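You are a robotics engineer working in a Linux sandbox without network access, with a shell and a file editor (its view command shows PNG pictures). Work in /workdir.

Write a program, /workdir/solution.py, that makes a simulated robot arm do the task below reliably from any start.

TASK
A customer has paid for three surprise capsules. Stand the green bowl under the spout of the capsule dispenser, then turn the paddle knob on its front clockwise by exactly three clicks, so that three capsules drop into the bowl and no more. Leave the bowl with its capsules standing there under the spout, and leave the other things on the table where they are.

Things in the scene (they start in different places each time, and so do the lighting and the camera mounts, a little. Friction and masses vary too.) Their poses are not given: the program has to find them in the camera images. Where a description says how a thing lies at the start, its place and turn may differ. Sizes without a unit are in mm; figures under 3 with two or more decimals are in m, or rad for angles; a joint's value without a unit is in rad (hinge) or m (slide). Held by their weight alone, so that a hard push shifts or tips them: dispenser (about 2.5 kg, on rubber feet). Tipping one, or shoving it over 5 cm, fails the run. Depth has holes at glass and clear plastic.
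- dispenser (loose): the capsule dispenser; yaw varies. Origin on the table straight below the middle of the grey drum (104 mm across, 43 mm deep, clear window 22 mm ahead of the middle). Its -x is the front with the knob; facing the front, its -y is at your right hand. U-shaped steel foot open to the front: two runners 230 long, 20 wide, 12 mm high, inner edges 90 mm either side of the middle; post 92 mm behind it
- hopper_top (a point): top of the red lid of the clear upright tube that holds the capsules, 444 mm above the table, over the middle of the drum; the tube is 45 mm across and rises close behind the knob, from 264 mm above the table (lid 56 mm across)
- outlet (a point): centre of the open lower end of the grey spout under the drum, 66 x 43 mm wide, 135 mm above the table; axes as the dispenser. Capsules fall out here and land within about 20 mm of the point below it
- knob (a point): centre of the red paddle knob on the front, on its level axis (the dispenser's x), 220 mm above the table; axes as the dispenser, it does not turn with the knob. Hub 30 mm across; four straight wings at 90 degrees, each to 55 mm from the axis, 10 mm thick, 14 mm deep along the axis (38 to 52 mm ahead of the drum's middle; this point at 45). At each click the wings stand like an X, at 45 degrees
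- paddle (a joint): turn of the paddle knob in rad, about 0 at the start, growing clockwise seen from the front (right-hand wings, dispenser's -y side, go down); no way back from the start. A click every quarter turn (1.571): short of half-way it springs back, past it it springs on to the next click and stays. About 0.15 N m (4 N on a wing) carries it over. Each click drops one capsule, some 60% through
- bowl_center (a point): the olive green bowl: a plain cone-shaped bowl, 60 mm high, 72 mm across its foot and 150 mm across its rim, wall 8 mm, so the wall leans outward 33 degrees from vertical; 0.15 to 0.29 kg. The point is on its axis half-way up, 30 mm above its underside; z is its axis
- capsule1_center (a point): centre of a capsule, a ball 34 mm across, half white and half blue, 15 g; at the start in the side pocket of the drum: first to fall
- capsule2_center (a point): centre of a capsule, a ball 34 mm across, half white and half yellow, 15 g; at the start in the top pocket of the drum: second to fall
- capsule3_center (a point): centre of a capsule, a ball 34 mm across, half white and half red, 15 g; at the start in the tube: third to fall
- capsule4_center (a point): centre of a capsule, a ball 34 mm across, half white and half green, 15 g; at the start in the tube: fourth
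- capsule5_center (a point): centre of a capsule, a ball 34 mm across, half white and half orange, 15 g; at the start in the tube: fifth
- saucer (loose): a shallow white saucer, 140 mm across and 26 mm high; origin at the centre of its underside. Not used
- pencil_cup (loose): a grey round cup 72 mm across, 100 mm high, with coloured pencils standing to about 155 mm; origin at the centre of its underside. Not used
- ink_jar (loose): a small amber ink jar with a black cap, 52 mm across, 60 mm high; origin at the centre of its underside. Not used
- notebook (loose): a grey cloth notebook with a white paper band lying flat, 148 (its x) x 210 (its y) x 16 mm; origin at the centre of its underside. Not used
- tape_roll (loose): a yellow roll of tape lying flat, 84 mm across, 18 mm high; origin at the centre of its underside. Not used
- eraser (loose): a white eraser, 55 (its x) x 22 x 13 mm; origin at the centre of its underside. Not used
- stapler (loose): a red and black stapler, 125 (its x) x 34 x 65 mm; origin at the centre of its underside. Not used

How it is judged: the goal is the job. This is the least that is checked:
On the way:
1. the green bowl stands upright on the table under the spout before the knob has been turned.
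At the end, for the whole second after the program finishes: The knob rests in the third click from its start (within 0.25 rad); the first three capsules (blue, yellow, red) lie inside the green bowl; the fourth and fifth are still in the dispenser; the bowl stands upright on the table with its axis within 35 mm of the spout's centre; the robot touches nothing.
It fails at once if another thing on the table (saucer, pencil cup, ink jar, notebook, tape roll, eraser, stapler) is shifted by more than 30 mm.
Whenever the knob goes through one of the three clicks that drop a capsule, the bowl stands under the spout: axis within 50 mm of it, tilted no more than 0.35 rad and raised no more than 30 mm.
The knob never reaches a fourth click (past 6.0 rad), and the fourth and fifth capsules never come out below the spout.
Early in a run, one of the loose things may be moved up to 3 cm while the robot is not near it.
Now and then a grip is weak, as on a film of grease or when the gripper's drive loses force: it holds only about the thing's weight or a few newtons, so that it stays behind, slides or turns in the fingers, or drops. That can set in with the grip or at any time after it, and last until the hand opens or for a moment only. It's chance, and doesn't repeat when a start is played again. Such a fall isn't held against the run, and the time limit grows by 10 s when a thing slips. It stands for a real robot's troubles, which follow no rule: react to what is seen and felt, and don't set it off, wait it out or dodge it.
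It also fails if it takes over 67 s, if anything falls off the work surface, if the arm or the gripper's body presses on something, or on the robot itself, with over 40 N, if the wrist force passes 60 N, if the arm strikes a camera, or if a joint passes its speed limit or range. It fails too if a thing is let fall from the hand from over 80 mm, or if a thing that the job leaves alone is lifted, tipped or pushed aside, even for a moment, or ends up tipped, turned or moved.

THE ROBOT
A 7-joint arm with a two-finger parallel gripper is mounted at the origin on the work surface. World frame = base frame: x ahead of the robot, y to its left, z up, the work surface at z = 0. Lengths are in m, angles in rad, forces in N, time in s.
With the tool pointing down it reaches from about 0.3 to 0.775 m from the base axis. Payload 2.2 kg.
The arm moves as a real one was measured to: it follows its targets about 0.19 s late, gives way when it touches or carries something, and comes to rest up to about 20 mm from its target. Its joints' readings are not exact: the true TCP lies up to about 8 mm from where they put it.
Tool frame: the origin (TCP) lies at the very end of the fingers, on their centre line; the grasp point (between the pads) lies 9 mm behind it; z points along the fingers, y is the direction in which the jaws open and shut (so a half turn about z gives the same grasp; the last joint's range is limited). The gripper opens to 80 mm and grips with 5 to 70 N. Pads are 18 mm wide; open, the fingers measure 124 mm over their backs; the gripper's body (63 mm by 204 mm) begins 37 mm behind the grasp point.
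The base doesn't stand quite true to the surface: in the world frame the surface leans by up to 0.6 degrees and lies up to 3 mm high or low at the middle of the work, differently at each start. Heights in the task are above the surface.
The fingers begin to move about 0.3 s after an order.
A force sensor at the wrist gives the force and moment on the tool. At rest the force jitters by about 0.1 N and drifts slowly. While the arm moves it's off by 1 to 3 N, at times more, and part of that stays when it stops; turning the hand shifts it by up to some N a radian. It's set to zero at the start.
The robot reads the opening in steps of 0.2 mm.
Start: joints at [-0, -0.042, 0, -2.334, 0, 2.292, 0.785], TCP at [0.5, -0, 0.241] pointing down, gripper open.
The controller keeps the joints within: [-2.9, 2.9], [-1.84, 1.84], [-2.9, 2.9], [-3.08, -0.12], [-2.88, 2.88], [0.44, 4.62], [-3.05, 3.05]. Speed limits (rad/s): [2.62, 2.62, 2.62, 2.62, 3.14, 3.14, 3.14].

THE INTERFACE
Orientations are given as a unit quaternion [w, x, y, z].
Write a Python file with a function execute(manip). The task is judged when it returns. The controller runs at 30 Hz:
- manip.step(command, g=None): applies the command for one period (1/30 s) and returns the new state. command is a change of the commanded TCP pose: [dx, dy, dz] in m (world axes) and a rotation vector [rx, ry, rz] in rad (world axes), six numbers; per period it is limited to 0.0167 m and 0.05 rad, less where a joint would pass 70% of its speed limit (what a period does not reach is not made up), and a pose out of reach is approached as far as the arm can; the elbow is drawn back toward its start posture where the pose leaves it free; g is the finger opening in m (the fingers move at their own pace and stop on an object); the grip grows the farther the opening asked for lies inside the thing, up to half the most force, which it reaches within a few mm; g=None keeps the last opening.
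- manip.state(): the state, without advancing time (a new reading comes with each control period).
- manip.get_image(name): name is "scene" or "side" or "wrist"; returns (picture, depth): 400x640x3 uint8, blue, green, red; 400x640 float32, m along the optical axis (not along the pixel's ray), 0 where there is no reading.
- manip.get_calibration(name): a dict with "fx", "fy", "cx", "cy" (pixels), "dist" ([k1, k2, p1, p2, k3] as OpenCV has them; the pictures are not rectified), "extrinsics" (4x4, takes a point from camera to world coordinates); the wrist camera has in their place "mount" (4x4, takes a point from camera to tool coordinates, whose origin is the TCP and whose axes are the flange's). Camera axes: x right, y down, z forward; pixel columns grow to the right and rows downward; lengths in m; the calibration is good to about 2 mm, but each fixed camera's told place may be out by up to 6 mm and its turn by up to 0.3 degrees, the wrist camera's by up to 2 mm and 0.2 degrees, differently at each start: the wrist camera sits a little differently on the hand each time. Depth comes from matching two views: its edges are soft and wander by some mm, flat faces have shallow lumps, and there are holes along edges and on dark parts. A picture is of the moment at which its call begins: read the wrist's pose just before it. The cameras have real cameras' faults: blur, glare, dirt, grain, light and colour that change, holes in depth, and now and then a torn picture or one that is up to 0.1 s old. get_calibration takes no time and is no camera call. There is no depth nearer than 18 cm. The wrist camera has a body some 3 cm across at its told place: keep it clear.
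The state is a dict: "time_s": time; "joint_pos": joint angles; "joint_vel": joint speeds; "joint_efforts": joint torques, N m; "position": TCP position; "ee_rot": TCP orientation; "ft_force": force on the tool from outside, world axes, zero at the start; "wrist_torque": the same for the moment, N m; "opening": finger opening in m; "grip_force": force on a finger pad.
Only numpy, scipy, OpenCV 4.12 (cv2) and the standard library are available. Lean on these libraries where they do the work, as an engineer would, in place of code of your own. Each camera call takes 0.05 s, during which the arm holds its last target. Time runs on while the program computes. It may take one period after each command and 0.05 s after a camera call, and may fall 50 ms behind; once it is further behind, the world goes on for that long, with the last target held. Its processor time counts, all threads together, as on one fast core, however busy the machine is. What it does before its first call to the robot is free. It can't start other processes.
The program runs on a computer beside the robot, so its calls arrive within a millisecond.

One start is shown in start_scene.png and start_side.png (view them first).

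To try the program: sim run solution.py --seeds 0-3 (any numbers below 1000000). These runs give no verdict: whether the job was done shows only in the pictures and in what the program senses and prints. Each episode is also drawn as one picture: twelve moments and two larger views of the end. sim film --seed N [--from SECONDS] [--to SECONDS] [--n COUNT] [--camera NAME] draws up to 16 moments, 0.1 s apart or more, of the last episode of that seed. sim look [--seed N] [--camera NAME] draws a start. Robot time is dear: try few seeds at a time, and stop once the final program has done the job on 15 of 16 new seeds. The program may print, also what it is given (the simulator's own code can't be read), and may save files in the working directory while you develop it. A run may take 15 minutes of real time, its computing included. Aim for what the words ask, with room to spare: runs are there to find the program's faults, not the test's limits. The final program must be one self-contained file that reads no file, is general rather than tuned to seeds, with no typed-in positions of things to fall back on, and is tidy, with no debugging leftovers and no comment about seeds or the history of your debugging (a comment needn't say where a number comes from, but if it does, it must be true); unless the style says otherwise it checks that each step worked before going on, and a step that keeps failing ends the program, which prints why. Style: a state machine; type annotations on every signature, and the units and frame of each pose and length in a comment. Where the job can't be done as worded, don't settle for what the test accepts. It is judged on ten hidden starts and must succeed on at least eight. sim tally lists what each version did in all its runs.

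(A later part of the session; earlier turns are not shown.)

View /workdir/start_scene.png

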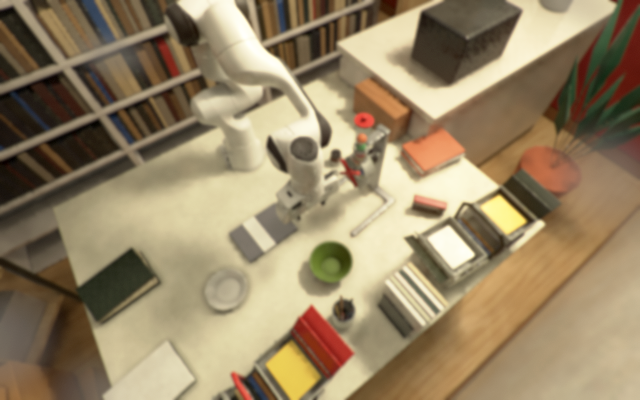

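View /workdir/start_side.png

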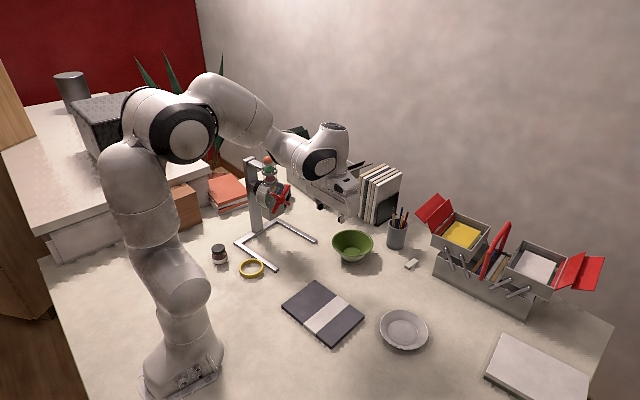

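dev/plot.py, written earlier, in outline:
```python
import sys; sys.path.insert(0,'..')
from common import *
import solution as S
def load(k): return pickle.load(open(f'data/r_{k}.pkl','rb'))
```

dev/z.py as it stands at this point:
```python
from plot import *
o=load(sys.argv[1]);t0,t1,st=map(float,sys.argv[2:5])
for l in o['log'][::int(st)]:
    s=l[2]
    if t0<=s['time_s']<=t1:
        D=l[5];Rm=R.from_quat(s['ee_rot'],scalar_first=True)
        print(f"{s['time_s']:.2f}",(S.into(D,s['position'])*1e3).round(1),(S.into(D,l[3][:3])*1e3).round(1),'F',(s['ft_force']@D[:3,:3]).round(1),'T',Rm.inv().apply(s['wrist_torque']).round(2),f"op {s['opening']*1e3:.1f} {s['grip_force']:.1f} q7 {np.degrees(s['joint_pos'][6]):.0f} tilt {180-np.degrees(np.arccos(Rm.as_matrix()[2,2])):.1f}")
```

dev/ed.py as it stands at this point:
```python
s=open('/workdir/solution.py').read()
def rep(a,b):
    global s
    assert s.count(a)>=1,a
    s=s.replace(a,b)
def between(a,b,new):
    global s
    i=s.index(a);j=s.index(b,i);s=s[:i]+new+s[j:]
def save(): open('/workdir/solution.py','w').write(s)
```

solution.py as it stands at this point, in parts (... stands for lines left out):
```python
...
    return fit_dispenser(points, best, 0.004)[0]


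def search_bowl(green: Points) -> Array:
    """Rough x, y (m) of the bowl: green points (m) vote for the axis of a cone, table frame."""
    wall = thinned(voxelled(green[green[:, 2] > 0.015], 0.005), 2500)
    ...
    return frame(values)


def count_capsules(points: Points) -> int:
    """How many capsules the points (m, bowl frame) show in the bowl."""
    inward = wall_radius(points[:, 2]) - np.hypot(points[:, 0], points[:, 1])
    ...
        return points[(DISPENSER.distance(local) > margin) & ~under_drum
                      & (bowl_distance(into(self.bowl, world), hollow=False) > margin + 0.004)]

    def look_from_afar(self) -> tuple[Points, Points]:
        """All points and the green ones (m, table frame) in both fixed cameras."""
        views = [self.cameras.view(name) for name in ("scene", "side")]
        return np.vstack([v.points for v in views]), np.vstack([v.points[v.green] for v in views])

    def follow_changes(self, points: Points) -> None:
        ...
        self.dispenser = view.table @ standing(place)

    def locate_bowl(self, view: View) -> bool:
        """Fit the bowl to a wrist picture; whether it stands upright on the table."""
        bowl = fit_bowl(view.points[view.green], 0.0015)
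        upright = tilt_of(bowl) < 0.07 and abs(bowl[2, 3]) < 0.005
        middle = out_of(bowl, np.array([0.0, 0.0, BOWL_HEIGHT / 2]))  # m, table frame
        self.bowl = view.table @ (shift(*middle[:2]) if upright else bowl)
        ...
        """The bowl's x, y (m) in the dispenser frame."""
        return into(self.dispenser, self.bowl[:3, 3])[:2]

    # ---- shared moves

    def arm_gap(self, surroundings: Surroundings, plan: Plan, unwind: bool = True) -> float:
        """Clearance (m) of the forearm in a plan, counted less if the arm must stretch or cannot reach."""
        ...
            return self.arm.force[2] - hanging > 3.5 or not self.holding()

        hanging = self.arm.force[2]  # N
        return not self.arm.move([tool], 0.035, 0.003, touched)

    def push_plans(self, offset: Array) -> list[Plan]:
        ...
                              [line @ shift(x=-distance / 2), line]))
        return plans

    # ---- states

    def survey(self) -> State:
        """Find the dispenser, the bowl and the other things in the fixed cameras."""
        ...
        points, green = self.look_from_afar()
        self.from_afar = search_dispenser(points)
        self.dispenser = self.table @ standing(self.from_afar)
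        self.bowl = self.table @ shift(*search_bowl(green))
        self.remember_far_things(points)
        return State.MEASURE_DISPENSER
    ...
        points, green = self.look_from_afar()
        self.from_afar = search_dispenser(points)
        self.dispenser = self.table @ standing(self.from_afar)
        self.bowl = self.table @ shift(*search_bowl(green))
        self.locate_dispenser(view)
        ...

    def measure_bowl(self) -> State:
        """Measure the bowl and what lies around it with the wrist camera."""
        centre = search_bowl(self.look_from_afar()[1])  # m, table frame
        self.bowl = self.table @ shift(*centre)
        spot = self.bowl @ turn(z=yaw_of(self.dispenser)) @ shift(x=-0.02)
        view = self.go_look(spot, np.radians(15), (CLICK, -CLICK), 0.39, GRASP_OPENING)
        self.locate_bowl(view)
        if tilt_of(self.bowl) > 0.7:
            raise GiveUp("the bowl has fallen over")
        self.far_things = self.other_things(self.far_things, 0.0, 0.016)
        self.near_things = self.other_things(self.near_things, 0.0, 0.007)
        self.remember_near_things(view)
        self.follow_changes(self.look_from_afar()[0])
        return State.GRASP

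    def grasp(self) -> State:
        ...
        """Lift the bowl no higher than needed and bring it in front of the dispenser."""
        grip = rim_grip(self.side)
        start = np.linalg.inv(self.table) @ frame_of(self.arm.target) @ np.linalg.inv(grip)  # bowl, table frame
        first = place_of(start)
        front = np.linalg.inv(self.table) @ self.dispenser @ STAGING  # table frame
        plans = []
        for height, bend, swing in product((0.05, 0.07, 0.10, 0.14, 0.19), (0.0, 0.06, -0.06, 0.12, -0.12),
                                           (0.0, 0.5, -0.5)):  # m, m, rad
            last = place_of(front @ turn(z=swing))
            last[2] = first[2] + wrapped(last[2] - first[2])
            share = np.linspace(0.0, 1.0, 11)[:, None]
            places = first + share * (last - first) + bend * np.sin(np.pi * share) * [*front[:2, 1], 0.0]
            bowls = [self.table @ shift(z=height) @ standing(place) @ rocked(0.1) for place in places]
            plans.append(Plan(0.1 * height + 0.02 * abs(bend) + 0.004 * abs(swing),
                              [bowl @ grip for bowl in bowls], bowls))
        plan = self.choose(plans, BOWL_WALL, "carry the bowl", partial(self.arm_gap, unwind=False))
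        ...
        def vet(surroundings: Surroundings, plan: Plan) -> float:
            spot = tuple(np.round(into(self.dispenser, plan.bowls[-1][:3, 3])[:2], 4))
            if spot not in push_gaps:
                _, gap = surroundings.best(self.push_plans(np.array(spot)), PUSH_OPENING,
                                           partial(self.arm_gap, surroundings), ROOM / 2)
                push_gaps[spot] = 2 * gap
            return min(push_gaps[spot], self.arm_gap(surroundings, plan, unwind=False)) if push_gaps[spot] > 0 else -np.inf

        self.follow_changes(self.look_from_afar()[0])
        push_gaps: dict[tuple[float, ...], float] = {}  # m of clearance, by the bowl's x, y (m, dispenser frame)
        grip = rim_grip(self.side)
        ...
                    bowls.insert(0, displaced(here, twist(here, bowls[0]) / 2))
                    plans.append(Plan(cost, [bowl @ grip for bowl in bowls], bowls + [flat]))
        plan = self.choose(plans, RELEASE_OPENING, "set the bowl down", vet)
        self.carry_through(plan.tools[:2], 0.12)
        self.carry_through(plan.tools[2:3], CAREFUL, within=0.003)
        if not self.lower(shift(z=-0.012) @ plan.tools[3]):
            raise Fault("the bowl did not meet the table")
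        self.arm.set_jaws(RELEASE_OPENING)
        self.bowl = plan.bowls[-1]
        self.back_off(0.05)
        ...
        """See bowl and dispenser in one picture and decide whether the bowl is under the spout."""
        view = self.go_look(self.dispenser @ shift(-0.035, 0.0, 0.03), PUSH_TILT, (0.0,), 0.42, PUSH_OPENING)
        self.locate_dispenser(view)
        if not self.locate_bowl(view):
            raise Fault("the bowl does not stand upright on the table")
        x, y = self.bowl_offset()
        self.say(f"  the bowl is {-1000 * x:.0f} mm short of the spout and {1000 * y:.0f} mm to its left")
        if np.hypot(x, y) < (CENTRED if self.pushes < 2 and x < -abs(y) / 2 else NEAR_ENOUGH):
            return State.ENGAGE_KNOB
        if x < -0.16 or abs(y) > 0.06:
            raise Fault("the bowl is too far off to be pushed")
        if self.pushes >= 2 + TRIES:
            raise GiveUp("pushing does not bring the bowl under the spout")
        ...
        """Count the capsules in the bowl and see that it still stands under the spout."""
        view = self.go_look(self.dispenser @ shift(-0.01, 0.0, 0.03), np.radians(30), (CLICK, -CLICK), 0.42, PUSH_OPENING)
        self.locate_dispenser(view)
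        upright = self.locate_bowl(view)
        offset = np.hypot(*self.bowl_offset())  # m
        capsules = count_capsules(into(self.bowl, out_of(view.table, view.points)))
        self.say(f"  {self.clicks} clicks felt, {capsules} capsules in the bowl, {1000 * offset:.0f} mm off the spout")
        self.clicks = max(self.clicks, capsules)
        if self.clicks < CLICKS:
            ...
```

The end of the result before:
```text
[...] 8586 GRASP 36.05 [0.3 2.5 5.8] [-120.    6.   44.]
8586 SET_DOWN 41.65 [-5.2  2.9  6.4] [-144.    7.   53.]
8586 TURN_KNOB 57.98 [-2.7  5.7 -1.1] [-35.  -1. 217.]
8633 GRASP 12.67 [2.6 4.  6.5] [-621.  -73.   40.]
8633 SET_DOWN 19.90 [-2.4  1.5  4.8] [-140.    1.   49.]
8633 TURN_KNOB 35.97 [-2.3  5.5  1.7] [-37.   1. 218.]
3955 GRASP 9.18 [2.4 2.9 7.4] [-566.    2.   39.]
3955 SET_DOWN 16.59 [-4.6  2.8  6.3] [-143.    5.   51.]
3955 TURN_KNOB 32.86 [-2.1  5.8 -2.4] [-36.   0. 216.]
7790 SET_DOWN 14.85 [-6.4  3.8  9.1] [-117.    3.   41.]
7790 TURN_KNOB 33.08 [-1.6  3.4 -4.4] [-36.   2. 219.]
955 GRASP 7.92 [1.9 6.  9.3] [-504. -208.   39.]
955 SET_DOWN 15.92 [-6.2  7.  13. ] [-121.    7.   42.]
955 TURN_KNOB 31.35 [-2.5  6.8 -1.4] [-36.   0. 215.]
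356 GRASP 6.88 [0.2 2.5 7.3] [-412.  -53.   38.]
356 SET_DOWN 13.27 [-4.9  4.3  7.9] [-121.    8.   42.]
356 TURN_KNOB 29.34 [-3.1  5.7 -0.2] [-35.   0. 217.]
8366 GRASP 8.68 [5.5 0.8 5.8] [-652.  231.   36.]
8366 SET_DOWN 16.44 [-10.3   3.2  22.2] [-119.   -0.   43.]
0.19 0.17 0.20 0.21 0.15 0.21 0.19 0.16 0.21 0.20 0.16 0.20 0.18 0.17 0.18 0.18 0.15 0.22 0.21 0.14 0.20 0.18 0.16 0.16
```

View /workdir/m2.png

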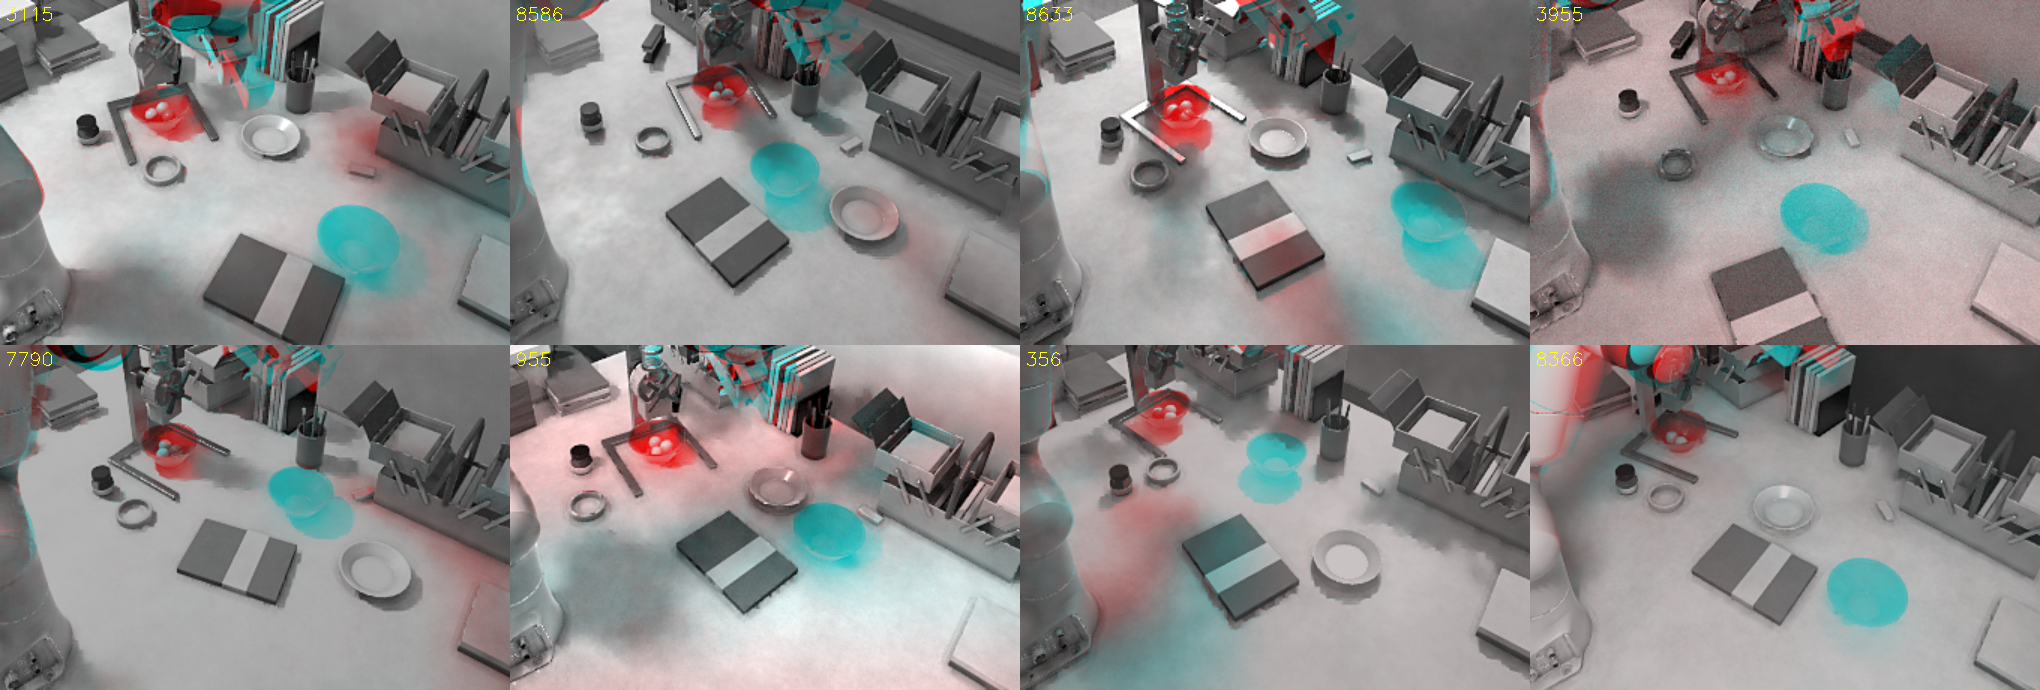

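```bash
cd /workdir/dev; cat > bf.py <<'E'
from plot import *
class M:
    def __init__(s,r): s.r=r
    def state(s): return s.r[2]
    def get_image(s,n): return s.r[0]
    def get_calibration(s,n): return s.r[1]
T=[]
for k in sys.argv[1:]:
  o=load(k)
  for n,r in [x for x in o['img'] if x[0]=='wrist'][1:]:
    v=S.Cameras(M(r)).view('wrist');G=v.points[v.green]
    try:
        b=S.fit_bowl(G,.0015);d=S.bowl_distance(S.into(b,G));near=np.hypot(*(G[:,:2]-b[:2,3]).T)<.1
        print(k,round(r[2]['time_s'],1),b[:3,3],'tilt %.3f'%S.tilt_of(b),near.sum(),'inl %.2f'%np.mean(abs(d[near])<.003),'tabletilt %.3f'%S.tilt_of(v.table),'vel %.2f'%abs(r[2]['joint_vel']).max())
    except S.Fault as e: print(k,e)
E
python3 bf.py 8586 3115 8633 3955 7790 955 356 8366; python3 plot.py 8586; python3 z.py 8366 15 17.2 2
```

View /workdir/m2.png

```text
8586 5.0 [ 0.5111 -0.1868 -0.    ] tilt 0.002 3274 inl 1.00 tabletilt 0.010 vel 0.04
8586 19.8 [0.5806 0.0429 0.0115] tilt 0.092 98 inl 1.00 tabletilt 0.004 vel 0.07
8586 22.4 [0.5835 0.054  0.0001] tilt 0.013 2149 inl 1.00 tabletilt 0.013 vel 0.01
8586 32.0 [0.5815 0.0529 0.0001] tilt 0.014 1971 inl 1.00 tabletilt 0.012 vel 0.04
8586 46.2 [0.5687 0.0231 0.0009] tilt 0.023 776 inl 1.00 tabletilt 0.004 vel 0.06
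8586 53.0 [0.6141 0.1077 0.0018] tilt 0.034 102 inl 1.00 tabletilt 0.004 vel 0.04
8586 66.8 [0.6174 0.1117 0.0014] tilt 0.028 379 inl 1.00 tabletilt 0.007 vel 0.05
3115 4.9 [ 0.4909 -0.3897 -0.    ] tilt 0.003 3410 inl 1.00 tabletilt 0.015 vel 0.10
3115 20.6 [ 0.441   0.1134 -0.0001] tilt 0.003 3029 inl 1.00 tabletilt 0.016 vel 0.04
3115 27.7 [ 0.4637  0.1728 -0.0001] tilt 0.001 1836 inl 1.00 tabletilt 0.017 vel 0.06
3115 41.4 [ 0.4682  0.1776 -0.0002] tilt 0.001 1665 inl 0.96 tabletilt 0.008 vel 0.03
8633 6.0 [ 0.6076 -0.4236 -0.0001] tilt 0.005 3879 inl 1.00 tabletilt 0.020 vel 0.02
8633 23.6 [0.4772 0.0756 0.    ] tilt 0.004 3574 inl 1.00 tabletilt 0.013 vel 0.05
8633 30.1 [0.4798 0.166  0.    ] tilt 0.001 1865 inl 1.00 tabletilt 0.013 vel 0.02
8633 45.0 [ 0.4836  0.1692 -0.0004] tilt 0.008 1636 inl 0.99 tabletilt 0.016 vel 0.05
3955 5.3 [ 0.4525 -0.28   -0.0001] tilt 0.003 4391 inl 1.00 tabletilt 0.015 vel 0.05
3955 21.2 [ 0.5661  0.1195 -0.    ] tilt 0.005 3687 inl 1.00 tabletilt 0.015 vel 0.07
3955 27.8 [ 0.5974  0.2092 -0.0001] tilt 0.000 1840 inl 1.00 tabletilt 0.015 vel 0.05
3955 41.4 [ 0.6009  0.2117 -0.0004] tilt 0.006 1630 inl 0.98 tabletilt 0.009 vel 0.04
7790 4.2 [ 0.5827 -0.1354 -0.0001] tilt 0.005 3244 inl 1.00 tabletilt 0.009 vel 0.04
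7790 18.6 [0.5187 0.1359 0.    ] tilt 0.005 2834 inl 1.00 tabletilt 0.007 vel 0.07
7790 24.7 [ 0.5224  0.2001 -0.0001] tilt 0.003 1618 inl 1.00 tabletilt 0.007 vel 0.02
7790 38.7 [ 0.5263  0.2026 -0.0003] tilt 0.003 1595 inl 0.98 tabletilt 0.007 vel 0.05
955 4.5 [ 0.5831 -0.2589 -0.0002] tilt 0.004 2588 inl 1.00 tabletilt 0.011 vel 0.07
955 19.8 [ 0.4561  0.157  -0.0001] tilt 0.002 3099 inl 1.00 tabletilt 0.014 vel 0.05
955 26.0 [0.4771 0.2197 0.0001] tilt 0.005 1564 inl 1.00 tabletilt 0.015 vel 0.04
955 40.1 [ 0.48    0.2222 -0.0005] tilt 0.009 1332 inl 1.00 tabletilt 0.005 vel 0.04
356 3.5 [ 0.5826 -0.0187 -0.0001] tilt 0.006 3890 inl 1.00 tabletilt 0.013 vel 0.04
356 17.8 [ 0.5155  0.2684 -0.0001] tilt 0.007 3403 inl 1.00 tabletilt 0.009 vel 0.07
356 24.0 [ 0.5258  0.3334 -0.0001] tilt 0.005 1909 inl 1.00 tabletilt 0.009 vel 0.03
356 38.0 [ 0.5279  0.3376 -0.0003] tilt 0.004 1775 inl 0.99 tabletilt 0.013 vel 0.05
8366 5.1 [ 0.4614 -0.3647 -0.0002] tilt 0.006 3732 inl 1.00 tabletilt 0.019 vel 0.02
8366 20.2 [ 0.5325  0.206  -0.0003] tilt 0.003 3246 inl 1.00 tabletilt 0.017 vel 0.03
8366 26.3 [ 0.5147  0.2661 -0.    ] tilt 0.006 1874 inl 1.00 tabletilt 0.016 vel 0.02
8366 43.3 [ 0.5164  0.2701 -0.0004] tilt 0.005 1657 inl 0.99 tabletilt 0.013 vel 0.04
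15.04 [-127.1    1.5   60.8] [-128.9    0.    64.5] F [ 0.1 -0.2 -1.8] T [-1.11 -0.   -0.  ] op 5.7 34.8 q7 10 tilt 32.3
15.11 [-127.8    1.6   60.7] [-128.9    0.    64.5] F [ 0.1 -0.3 -2.1] T [-1.1  -0.01  0.01] op 5.7 34.8 q7 10 tilt 32.3
15.18 [-128.3    1.5   60.6] [-128.9    0.    64.5] F [ 0.  -0.4 -1.9] T [-1.11 -0.02  0.02] op 5.7 34.8 q7 9 tilt 32.3
15.24 [-128.8    1.3   60.7] [-128.9    0.    64.5] F [ 0.1 -0.1 -1.8] T [-1.1  -0.03  0.02] op 5.7 34.8 q7 9 tilt 32.2
15.31 [-129.1    0.8   61. ] [-128.9    0.    64.5] F [ 0.3 -0.1 -1.9] T [-1.11 -0.03  0.01] op 5.7 34.8 q7 9 tilt 32.2
15.38 [-129.3    0.2   61.4] [-128.9    0.    64.5] F [ 0.4 -0.3 -2.1] T [-1.1 -0.  -0. ] op 5.7 34.8 q7 9 tilt 32.2
15.44 [-129.5   -0.3   61.8] [-128.9    0.    64.5] F [ 0.2 -0.3 -1.9] T [-1.09 -0.03  0.02] op 5.7 34.8 q7 9 tilt 32.2
15.51 [-129.7   -0.8   62.1] [-128.6   -0.    63.8] F [ 0.4 -0.3 -1.7] T [-1.1  -0.    0.01] op 5.7 34.8 q7 9 tilt 32.2
15.57 [-129.8   -1.2   62.3] [-127.9   -0.    62.3] F [ 0.3 -0.4 -2. ] T [-1.1  -0.01  0.  ] op 5.7 34.8 q7 9 tilt 32.2
15.64 [-129.9   -1.4   62.5] [-127.    -0.    60.2] F [ 0.2 -0.4 -1.8] T [-1.1  -0.01  0.  ] op 5.7 34.8 q7 9 tilt 32.2
15.71 [-129.8   -1.4   62.5] [-126.1   -0.    58.1] F [-0.1 -0.4 -2. ] T [-1.12 -0.02  0.01] op 5.7 34.8 q7 9 tilt 32.2
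15.78 [-129.4   -1.5   62.5] [-125.1   -0.    55.9] F [-0.1 -0.5 -2.3] T [-1.12 -0.03  0.  ] op 5.7 34.8 q7 9 tilt 32.2
15.84 [-128.6   -1.5   62.5] [-124.2   -0.    53.8] F [-0.  -0.2 -2. ] T [-1.11 -0.03  0.  ] op 5.7 34.8 q7 9 tilt 32.2
15.91 [-127.6   -1.6   62.5] [-123.2   -0.    51.7] F [-0.  -0.7 -2. ] T [-1.1  -0.02  0.02] op 5.7 34.8 q7 9 tilt 32.3
15.97 [-126.4   -1.5   62.3] [-122.3   -0.    49.5] F [-0.  -0.4 -2.1] T [-1.08 -0.02  0.01] op 5.7 34.8 q7 9 tilt 32.3
16.04 [-125.1   -1.5   61.6] [-121.3   -0.    47.4] F [-0.2 -0.1 -1.7] T [-1.07 -0.03 -0.  ] op 5.7 34.8 q7 9 tilt 32.3
16.11 [-123.9   -1.6   60.1] [-120.4   -0.    45.3] F [ 0.1 -0.3 -1.6] T [-1.08 -0.01  0.  ] op 5.7 34.8 q7 9 tilt 32.2
16.18 [-122.6   -1.6   57.7] [-119.4   -0.    43.1] F [-0.  -0.4 -1.8] T [-1.07 -0.01  0.02] op 5.7 34.8 q7 9 tilt 32.2
16.24 [-121.4   -1.4   54.5] [-118.5   -0.    41. ] F [-0.3 -0.3 -1.4] T [-1.07 -0.02  0.  ] op 5.7 34.8 q7 9 tilt 32.1
16.31 [-120.3   -1.1   50.9] [-117.5   -0.    38.9] F [ 0.1 -0.1 -1.9] T [-1.07 -0.01  0.02] op 5.7 34.8 q7 9 tilt 32.1
16.38 [-119.2   -0.7   47.1] [-116.6   -0.    36.7] F [ 0.4 -0.5 -1.7] T [-1.09 -0.02  0.01] op 5.7 34.8 q7 9 tilt 32.1
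16.44 [-118.5   -0.5   43.5] [-115.6   -0.    34.6] F [-10.3   3.2  22.2] T [ 0.24 -0.72  0.1 ] op 5.9 35.2 q7 9 tilt 32.0
16.51 [-118.7   -0.9   43.4] [-118.5   -0.5   43.5] F [-2.1  6.2 11. ] T [ 0.26 -1.69 -0.02] op 5.9 35.0 q7 9 tilt 32.1
16.57 [-118.6   -1.    43.6] [-118.5   -0.5   43.5] F [0.1 4.9 6.3] T [ 0.1  -1.41 -0.02] op 5.9 34.9 q7 9 tilt 32.1
16.64 [-118.6   -1.    43.6] [-118.5   -0.5   43.5] F [0.  4.6 5.8] T [ 0.   -1.33 -0.03] op 5.9 34.9 q7 9 tilt 32.1
16.71 [-118.6   -1.    43.6] [-118.5   -0.5   43.5] F [0.  4.4 5.9] T [ 0.01 -1.33 -0.03] op 5.9 34.9 q7 9 tilt 32.1
16.77 [-118.6   -1.    43.6] [-118.5   -0.5   43.5] F [0.  4.5 6. ] T [ 0.01 -1.35 -0.04] op 5.9 34.9 q7 9 tilt 32.1
16.84 [-118.6   -1.    43.6] [-118.5   -0.5   43.5] F [-0.1  4.6  5.8] T [ 0.01 -1.33 -0.03] op 5.9 34.9 q7 9 tilt 32.1
16.91 [-118.6   -1.    43.6] [-118.5   -0.5   43.5] F [-0.1  4.7  6. ] T [ 0.   -1.35 -0.03] op 5.9 34.9 q7 9 tilt 32.1
16.98 [-118.5   -1.1   43.6] [-118.5   -0.5   43.5] F [ 0.7 -0.  -0.4] T [-0.72 -0.09  0.03] op 7.0 0.0 q7 9 tilt 32.1
17.04 [-118.6   -1.3   43.7] [-118.5   -0.5   43.5] F [ 0.3 -0.5 -0.2] T [-0.83 -0.02  0.02] op 12.0 0.0 q7 9 tilt 32.1
17.11 [-118.7   -1.5   43.9] [-118.5   -0.5   43.5] F [ 0.3 -0.6 -0.1] T [-0.81 -0.02  0.02] op 18.2 0.0 q7 9 tilt 32.1
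17.18 [-118.7   -1.6   43.9] [-118.5   -0.5   43.5] F [ 0.4 -0.6 -0.1] T [-0.82 -0.03  0.02] op 24.7 0.0 q7 9 tilt 32.1
```

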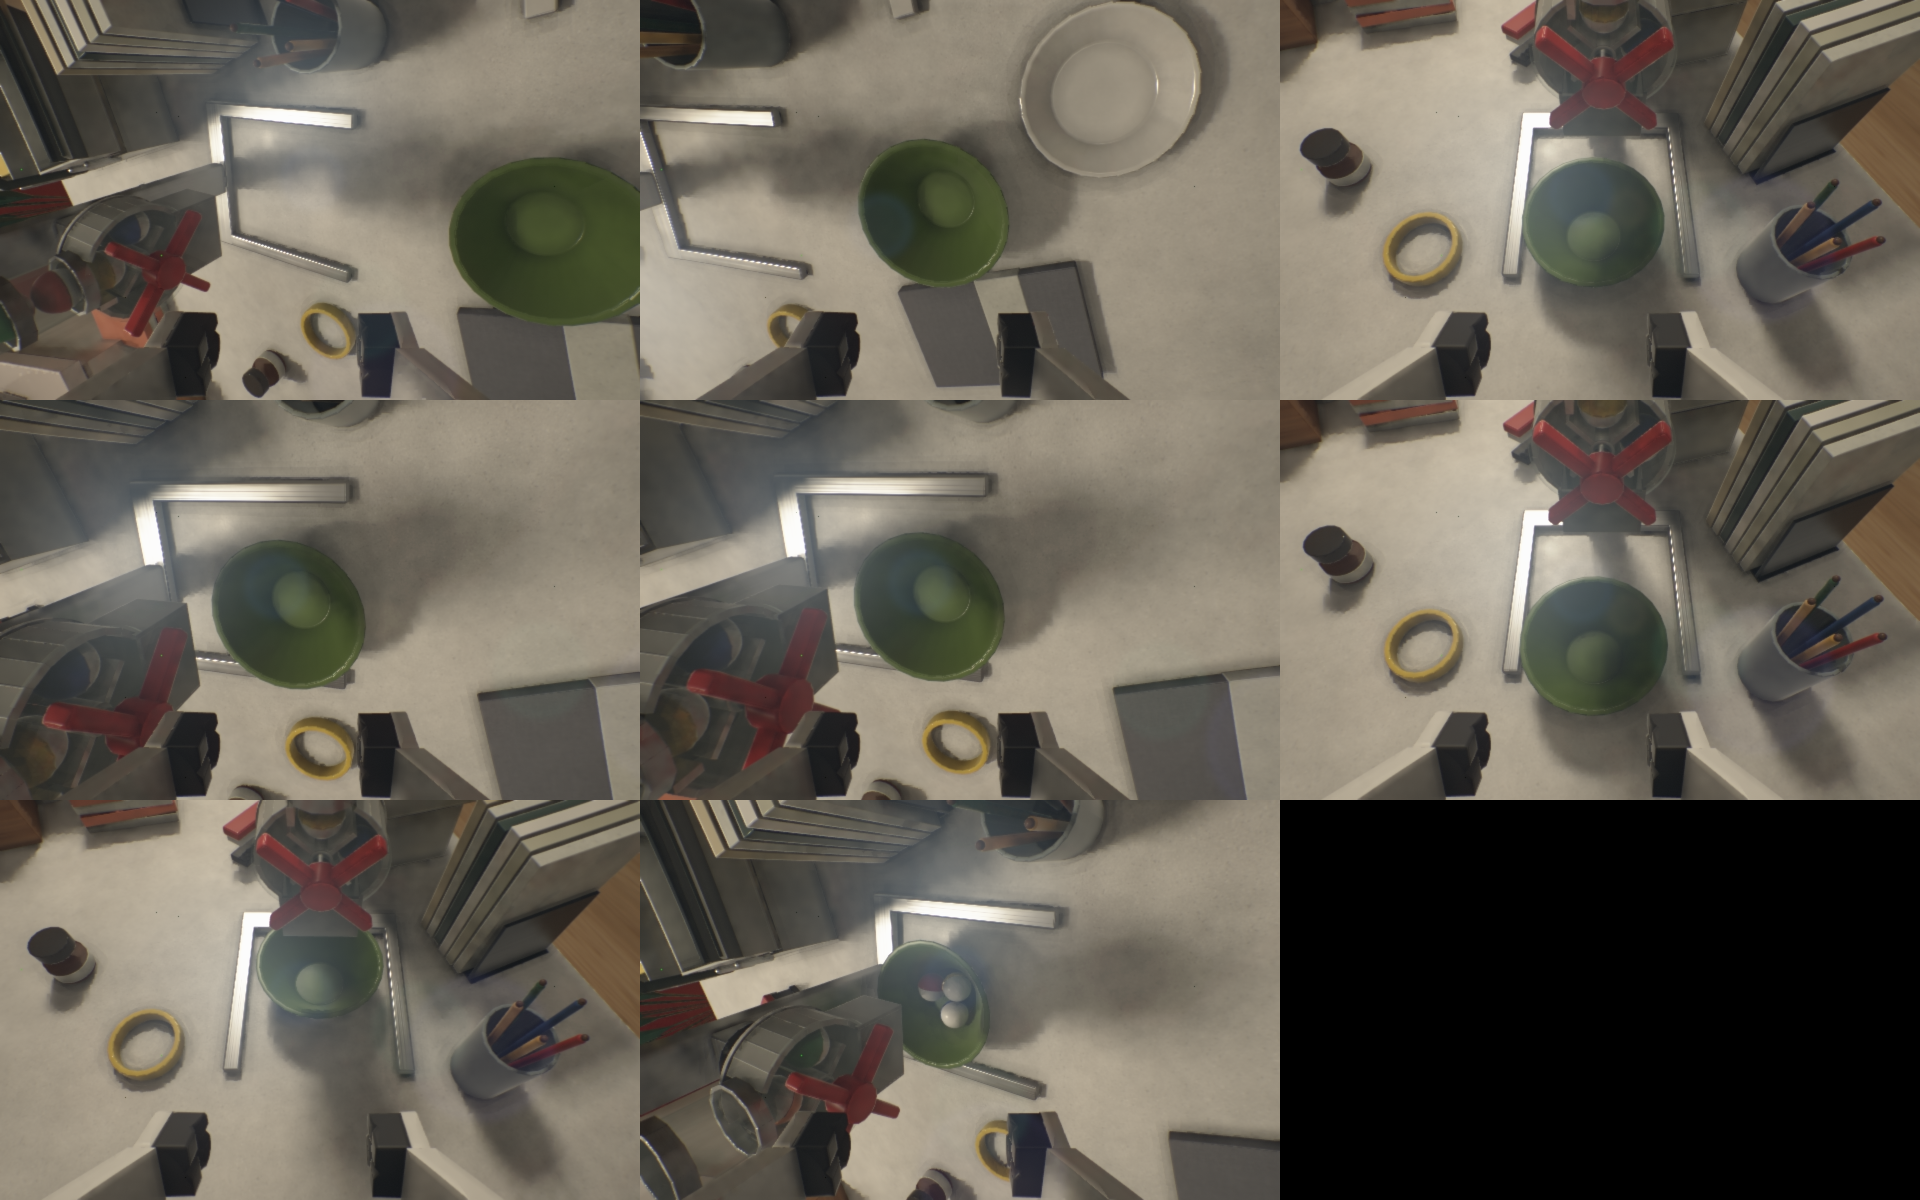

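```bash
cd /workdir/dev; python3 - <<'E'
from ed import *
between("def search_bowl(","def count_capsules(",'''def search_bowl(points: Points, green: Array) -> Array:
    """Rough x, y (m) of the bowl: points (m, table frame) vote for the axis of its cone.

    The green ones count most, but not alone, since glare can wash the colour out.
    """
    high = points[:, 2] > 0.028
    edges = np.arange(-0.9, 0.9, 0.005)  # m
    ring = np.exp(1j * np.linspace(0.0, 2 * np.pi, 60, endpoint=False))
    votes = np.zeros((len(edges) - 1,) * 2)
    for chosen, weight in ((high & green, 1.0), (high & ~green & (points[:, 2] < BOWL_HEIGHT + 0.005), 0.3)):
        wall = voxelled(points[chosen], 0.005)
        radius = wall_radius(np.minimum(wall[:, 2], BOWL_HEIGHT)) - BOWL_WALL
        axes = ((wall[:, 0] + 1j * wall[:, 1])[:, None] + radius[:, None] * ring).ravel()
        votes += weight * np.histogram2d(axes.real, axes.imag, (edges, edges))[0]
    votes = ndimage.uniform_filter(votes, 3)
    votes -= ndimage.uniform_filter(votes, 13)  # a flat thing spreads its votes evenly
    if votes.max() < 5:
        raise Fault("the bowl was not found")
    return edges[list(np.unravel_index(votes.argmax(), votes.shape))] + 0.0025


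def fit_bowl(points: Points, green: Array) -> Frame:
    """The bowl frame from wrist-camera points (m) around it, some of them green; table frame."""
    def frame(values: Array) -> Frame:
        return shift(*values[:3]) @ turn(*values[3:])

    def misfit(values: Array) -> Array:
        return bowl_distance(into(frame(values), near))

    def inside_misfit(values: Array) -> Array:
        local = into(frame(values), near)
        inward = wall_radius(local[:, 2]) - BOWL_WALL - np.hypot(local[:, 0], local[:, 1])
        return np.minimum(inward * np.cos(WALL_LEAN), local[:, 2] - BOWL_WALL)

    values = np.array([*search_bowl(points, green), 0.0, 0.0, 0.0])
    for residual, scale in ((inside_misfit, 0.005), (inside_misfit, 0.003), (misfit, 0.0015)):  # m; coarse to fine
        outside = bowl_distance(into(frame(values), points), hollow=False)
        near = thinned(points[outside < np.where(green, 0.05, 0.002)], 900)
        if len(near) < 200:
            raise Fault("too little of the bowl is in the picture")
        values = least_squares(residual, values, loss="cauchy", f_scale=scale,
                               x_scale=[1, 1, 1, 15, 15], xtol=1e-4, max_nfev=25).x
    if np.mean(np.abs(misfit(values)) < 0.003) < 0.6:
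        raise Fault("the thing in view is not an open bowl")
    return frame(values)


''')
rep('''    def look_from_afar(self) -> tuple[Points, Points]:
        """All points and the green ones (m, table frame) in both fixed cameras."""''','''    def look_from_afar(self) -> tuple[Points, Array]:
        """The points (m, table frame) in both fixed cameras, and which of them are green."""''')
rep("np.vstack([v.points[v.green] for v in views])","np.concatenate([v.green for v in views])")
rep("search_bowl(green))","search_bowl(points, green))")
rep("search_bowl(self.look_from_afar()[1])","search_bowl(*self.look_from_afar())")
rep('''        """Fit the bowl to a wrist picture; whether it stands upright on the table."""
        bowl = fit_bowl(view.points[view.green], 0.0015)
''','''        """Fit the bowl to a wrist picture, near where it is expected; whether it stands upright on the table."""
        world = out_of(view.table, view.points)
        near = (np.linalg.norm(world - self.bowl[:3, 3], axis=1) < 0.2) & (view.points[:, 2] > 0.004)
        near[near] = DISPENSER.distance(into(self.dispenser, world[near])) > 0.005
        bowl = fit_bowl(view.points[near], view.green[near])
''')
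rep('''        self.locate_bowl(view)
        if tilt_of(self.bowl) > 0.7:
            raise GiveUp("the bowl has fallen over")
''','''        upright = self.locate_bowl(view)
        if tilt_of(self.bowl) > 0.7:
            raise Fault("the bowl has fallen over")
''')
rep('''        self.follow_changes(self.look_from_afar()[0])
        return State.GRASP''','''        self.follow_changes(self.look_from_afar()[0])
        return State.CHECK_BOWL if upright and self.pushable() else State.GRASP''')
rep('''    # ---- shared moves
''','''    def pushable(self) -> bool:
        """Whether the bowl is between the runners with a clear way to be pushed under the spout."""
        x, y = self.bowl_offset()
        if np.hypot(x, y) < NEAR_ENOUGH:
            return True
        if not -0.13 < x < 0.01 or abs(y) > 0.055:
            return False
        return self.push_gap(self.surroundings(), np.array([x, y])) >= 0.0

    # ---- shared moves
''')
rep('''        if x < -0.16 or abs(y) > 0.06:
            raise Fault("the bowl is too far off to be pushed")''','''        if not self.pushable():
            raise Fault("the bowl cannot be pushed under the spout from where it is")''')
rep('''    # ---- states
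''','''    def push_gap(self, surroundings: Surroundings, offset: Array) -> float:
        """Clearance (m), up to half of ROOM, of the best push from the bowl's x, y (m, dispenser frame)."""
        vet = partial(self.arm_gap, surroundings)
        return surroundings.best(self.push_plans(offset), PUSH_OPENING, vet, ROOM / 2)[1]

    # ---- states
''')
between('''                _, gap = surroundings.best(self.push_plans(np.array(spot))''','''        self.follow_changes(self.look''','''                push_gaps[spot] = 2 * self.push_gap(surroundings, np.array(spot))
            if push_gaps[spot] < 0.0:
                return -np.inf
            return min(push_gaps[spot], self.arm_gap(surroundings, plan, unwind=False))

''')
between('''        self.carry_through(plan.tools[:2], 0.12)''','''        self.arm.set_jaws(RELEASE''','''        self.carry_through(plan.tools[:2], 0.12, within=0.007)
        if not self.lower(displaced(plan.tools[3], twist(plan.tools[2], plan.tools[3]) / 2)):
            self.say("  no touchdown was felt; the next picture will show where the bowl is")
''')
rep("return not self.arm.move([tool], 0.035, 0.003, touched)","return not self.arm.move([tool], 0.03, 0.005, touched)")
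between('''        for height, bend, swing in product((0.05''','''            bowls = [self.table @ shift(z=height)''','''        for height, back, bend, swing in product((0.05, 0.07, 0.10, 0.14, 0.19), (0.0, 0.04),
                                                 (0.0, 0.06, -0.06, 0.12, -0.12), (0.0, 0.5, -0.5)):  # m, m, m, rad
            first, last = place_of(start @ shift(x=-back)), place_of(front @ turn(z=swing))
            last[2] = first[2] + wrapped(last[2] - first[2])
            share = np.linspace(0.0, 1.0, 11)[:, None]
            places = first + share * (last - first) + bend * np.sin(np.pi * share) * [*front[:2, 1], 0.0]
''')
rep("        first = place_of(start)\n","")
rep("Plan(0.1 * height + 0.02 * abs(bend)","Plan(0.1 * height + 0.05 * back + 0.02 * abs(bend)")
save()
E
sed -i 's/b=S.fit_bowl(G,.0015);d=/l=min(o["log"],key=lambda l:abs(l[2]["time_s"]-r[2]["time_s"]-.4));W=S.out_of(v.table,v.points);nr=(np.linalg.norm(W-l[6][:3,3],axis=1)<.2)\&(v.points[:,2]>.004)\&(S.DISPENSER.distance(S.into(l[5],W))>.005);b=S.fit_bowl(v.points[nr],v.green[nr]);b0=S.fit_bowl(v.points[nr],v.green[nr]\&False);print((b0-b)[:3,3]*1e3,end=" ");d=/' bf.py; python3 bf.py 8586 3115 1631 6237
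cat > fx.py <<'E'
from plot import *
class M:
    def __init__(s,r): s.r=r
    def state(s): return s.r[2]
    def get_image(s,n): return s.r[0]
    def get_calibration(s,n): return s.r[1]
for k in sys.argv[1:]:
    o=load(k);F=[(n,r) for n,r in o['img'] if n!='wrist'];out=[]
    for i in range(0,8,2):
        vs=[S.Cameras(M(r)).view(n) for n,r in F[i:i+2]];P=np.vstack([v.points for v in vs]);G=np.concatenate([v.green for v in vs])
        def tr(g):
            try: return S.search_bowl(P,g)*1e3
            except S.Fault: return None
        a,b=tr(G),tr(G&False)
        out.append(f"{F[i][1][2]['time_s']:.1f}s B{a.round()}{'' if b is not None and np.abs(a-b).max()<11 else b} D{(S.search_dispenser(P)*[1e3,1e3,57.3]).round()}")
    g=np.array([[l[2]['opening'],l[2]['grip_force']] for l in o['log'] if l[1]==0.]);g=g[22:]
    print(k,*out,'grip min',g[:,1].min().round(),sep=' | ')
E
python3 fx.py 8586 3115 8633 3955 7790 955 356 8366 1631 6237 2013 1454
```

```text
[ 0.0008 -0.0011 -0.0002] 8586 5.0 [ 0.5112 -0.187  -0.0001] tilt 0.003 3274 inl 1.00 tabletilt 0.010 vel 0.04
[0. 0. 0.] 8586 19.8 [ 0.579   0.0489 -0.0001] tilt 0.004 98 inl 1.00 tabletilt 0.004 vel 0.07
[ 0.0326 -0.0118 -0.0089] 8586 22.4 [ 0.5829  0.0532 -0.0001] tilt 0.006 2149 inl 1.00 tabletilt 0.013 vel 0.01
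[0. 0. 0.] 8586 32.0 [ 0.581   0.052  -0.0001] tilt 0.004 1971 inl 1.00 tabletilt 0.012 vel 0.04
[0. 0. 0.] 8586 46.2 [0.568  0.0222 0.    ] tilt 0.003 776 inl 1.00 tabletilt 0.004 vel 0.06
[0. 0. 0.] 8586 53.0 [ 0.6147  0.1078 -0.0001] tilt 0.005 102 inl 1.00 tabletilt 0.004 vel 0.04
[0. 0. 0.] 8586 66.8 [ 0.6168  0.1112 -0.0002] tilt 0.005 379 inl 1.00 tabletilt 0.007 vel 0.05
[-0. -0. -0.] 3115 4.9 [ 0.4909 -0.3899 -0.0001] tilt 0.002 3410 inl 1.00 tabletilt 0.015 vel 0.10
[-0.0355 -0.0485  0.0168] 3115 20.6 [ 0.441   0.1133 -0.0001] tilt 0.004 3029 inl 1.00 tabletilt 0.016 vel 0.04
[-0.0911  0.0431  0.0161] 3115 27.7 [ 0.4637  0.1728 -0.0001] tilt 0.001 1836 inl 1.00 tabletilt 0.017 vel 0.06
[-0.0607 -0.1728 -0.0134] 3115 41.4 [ 0.4683  0.1779 -0.0001] tilt 0.003 1665 inl 0.96 tabletilt 0.008 vel 0.03
[ 0.0525 -0.0974 -0.0103] 1631 4.0 [ 0.4962 -0.026  -0.    ] tilt 0.006 3568 inl 1.00 tabletilt 0.019 vel 0.05
[0. 0. 0.] 1631 19.6 [ 0.4436  0.137  -0.    ] tilt 0.007 2907 inl 1.00 tabletilt 0.015 vel 0.06
[0. 0. 0.] 1631 25.9 [ 0.4115  0.1814 -0.0001] tilt 0.002 2171 inl 1.00 tabletilt 0.016 vel 0.05
[0. 0. 0.] 1631 39.7 [0.4117 0.1857 0.    ] tilt 0.003 1739 inl 0.98 tabletilt 0.016 vel 0.03
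[0. 0. 0.] 6237 3.8 [ 0.5612  0.0463 -0.0002] tilt 0.002 3461 inl 1.00 tabletilt 0.014 vel 0.02
[-0. -0. -0.] 6237 17.5 [ 0.5445  0.219  -0.0001] tilt 0.004 991 inl 1.00 tabletilt 0.017 vel 0.01
[0. 0. 0.] 6237 23.6 [ 0.4993  0.2813 -0.0002] tilt 0.001 481 inl 1.00 tabletilt 0.017 vel 0.03
[0. 0. 0.] 6237 41.6 [ 0.5003  0.2838 -0.0002] tilt 0.002 301 inl 1.00 tabletilt 0.013 vel 0.03
Traceback (most recent call last):
  File "/workdir/dev/fx.py", line 10, in <module>
    vs=[S.Cameras(M(r)).view(n) for n,r in F[i:i+2]];P=np.vstack([v.points for v in vs]);G=np.concatenate([v.green for v in vs])
        ~~~~~~~~~^^^^^^
  File "/workdir/dev/../solution.py", line 505, in __init__
    self.mount: Frame = np.asarray(self.calibration["wrist"]["mount"])  # camera in the tool frame
                                   ~~~~~~~~~~~~~~~~~~~~~~~~~^^^^^^^^^
KeyError: 'mount'
```

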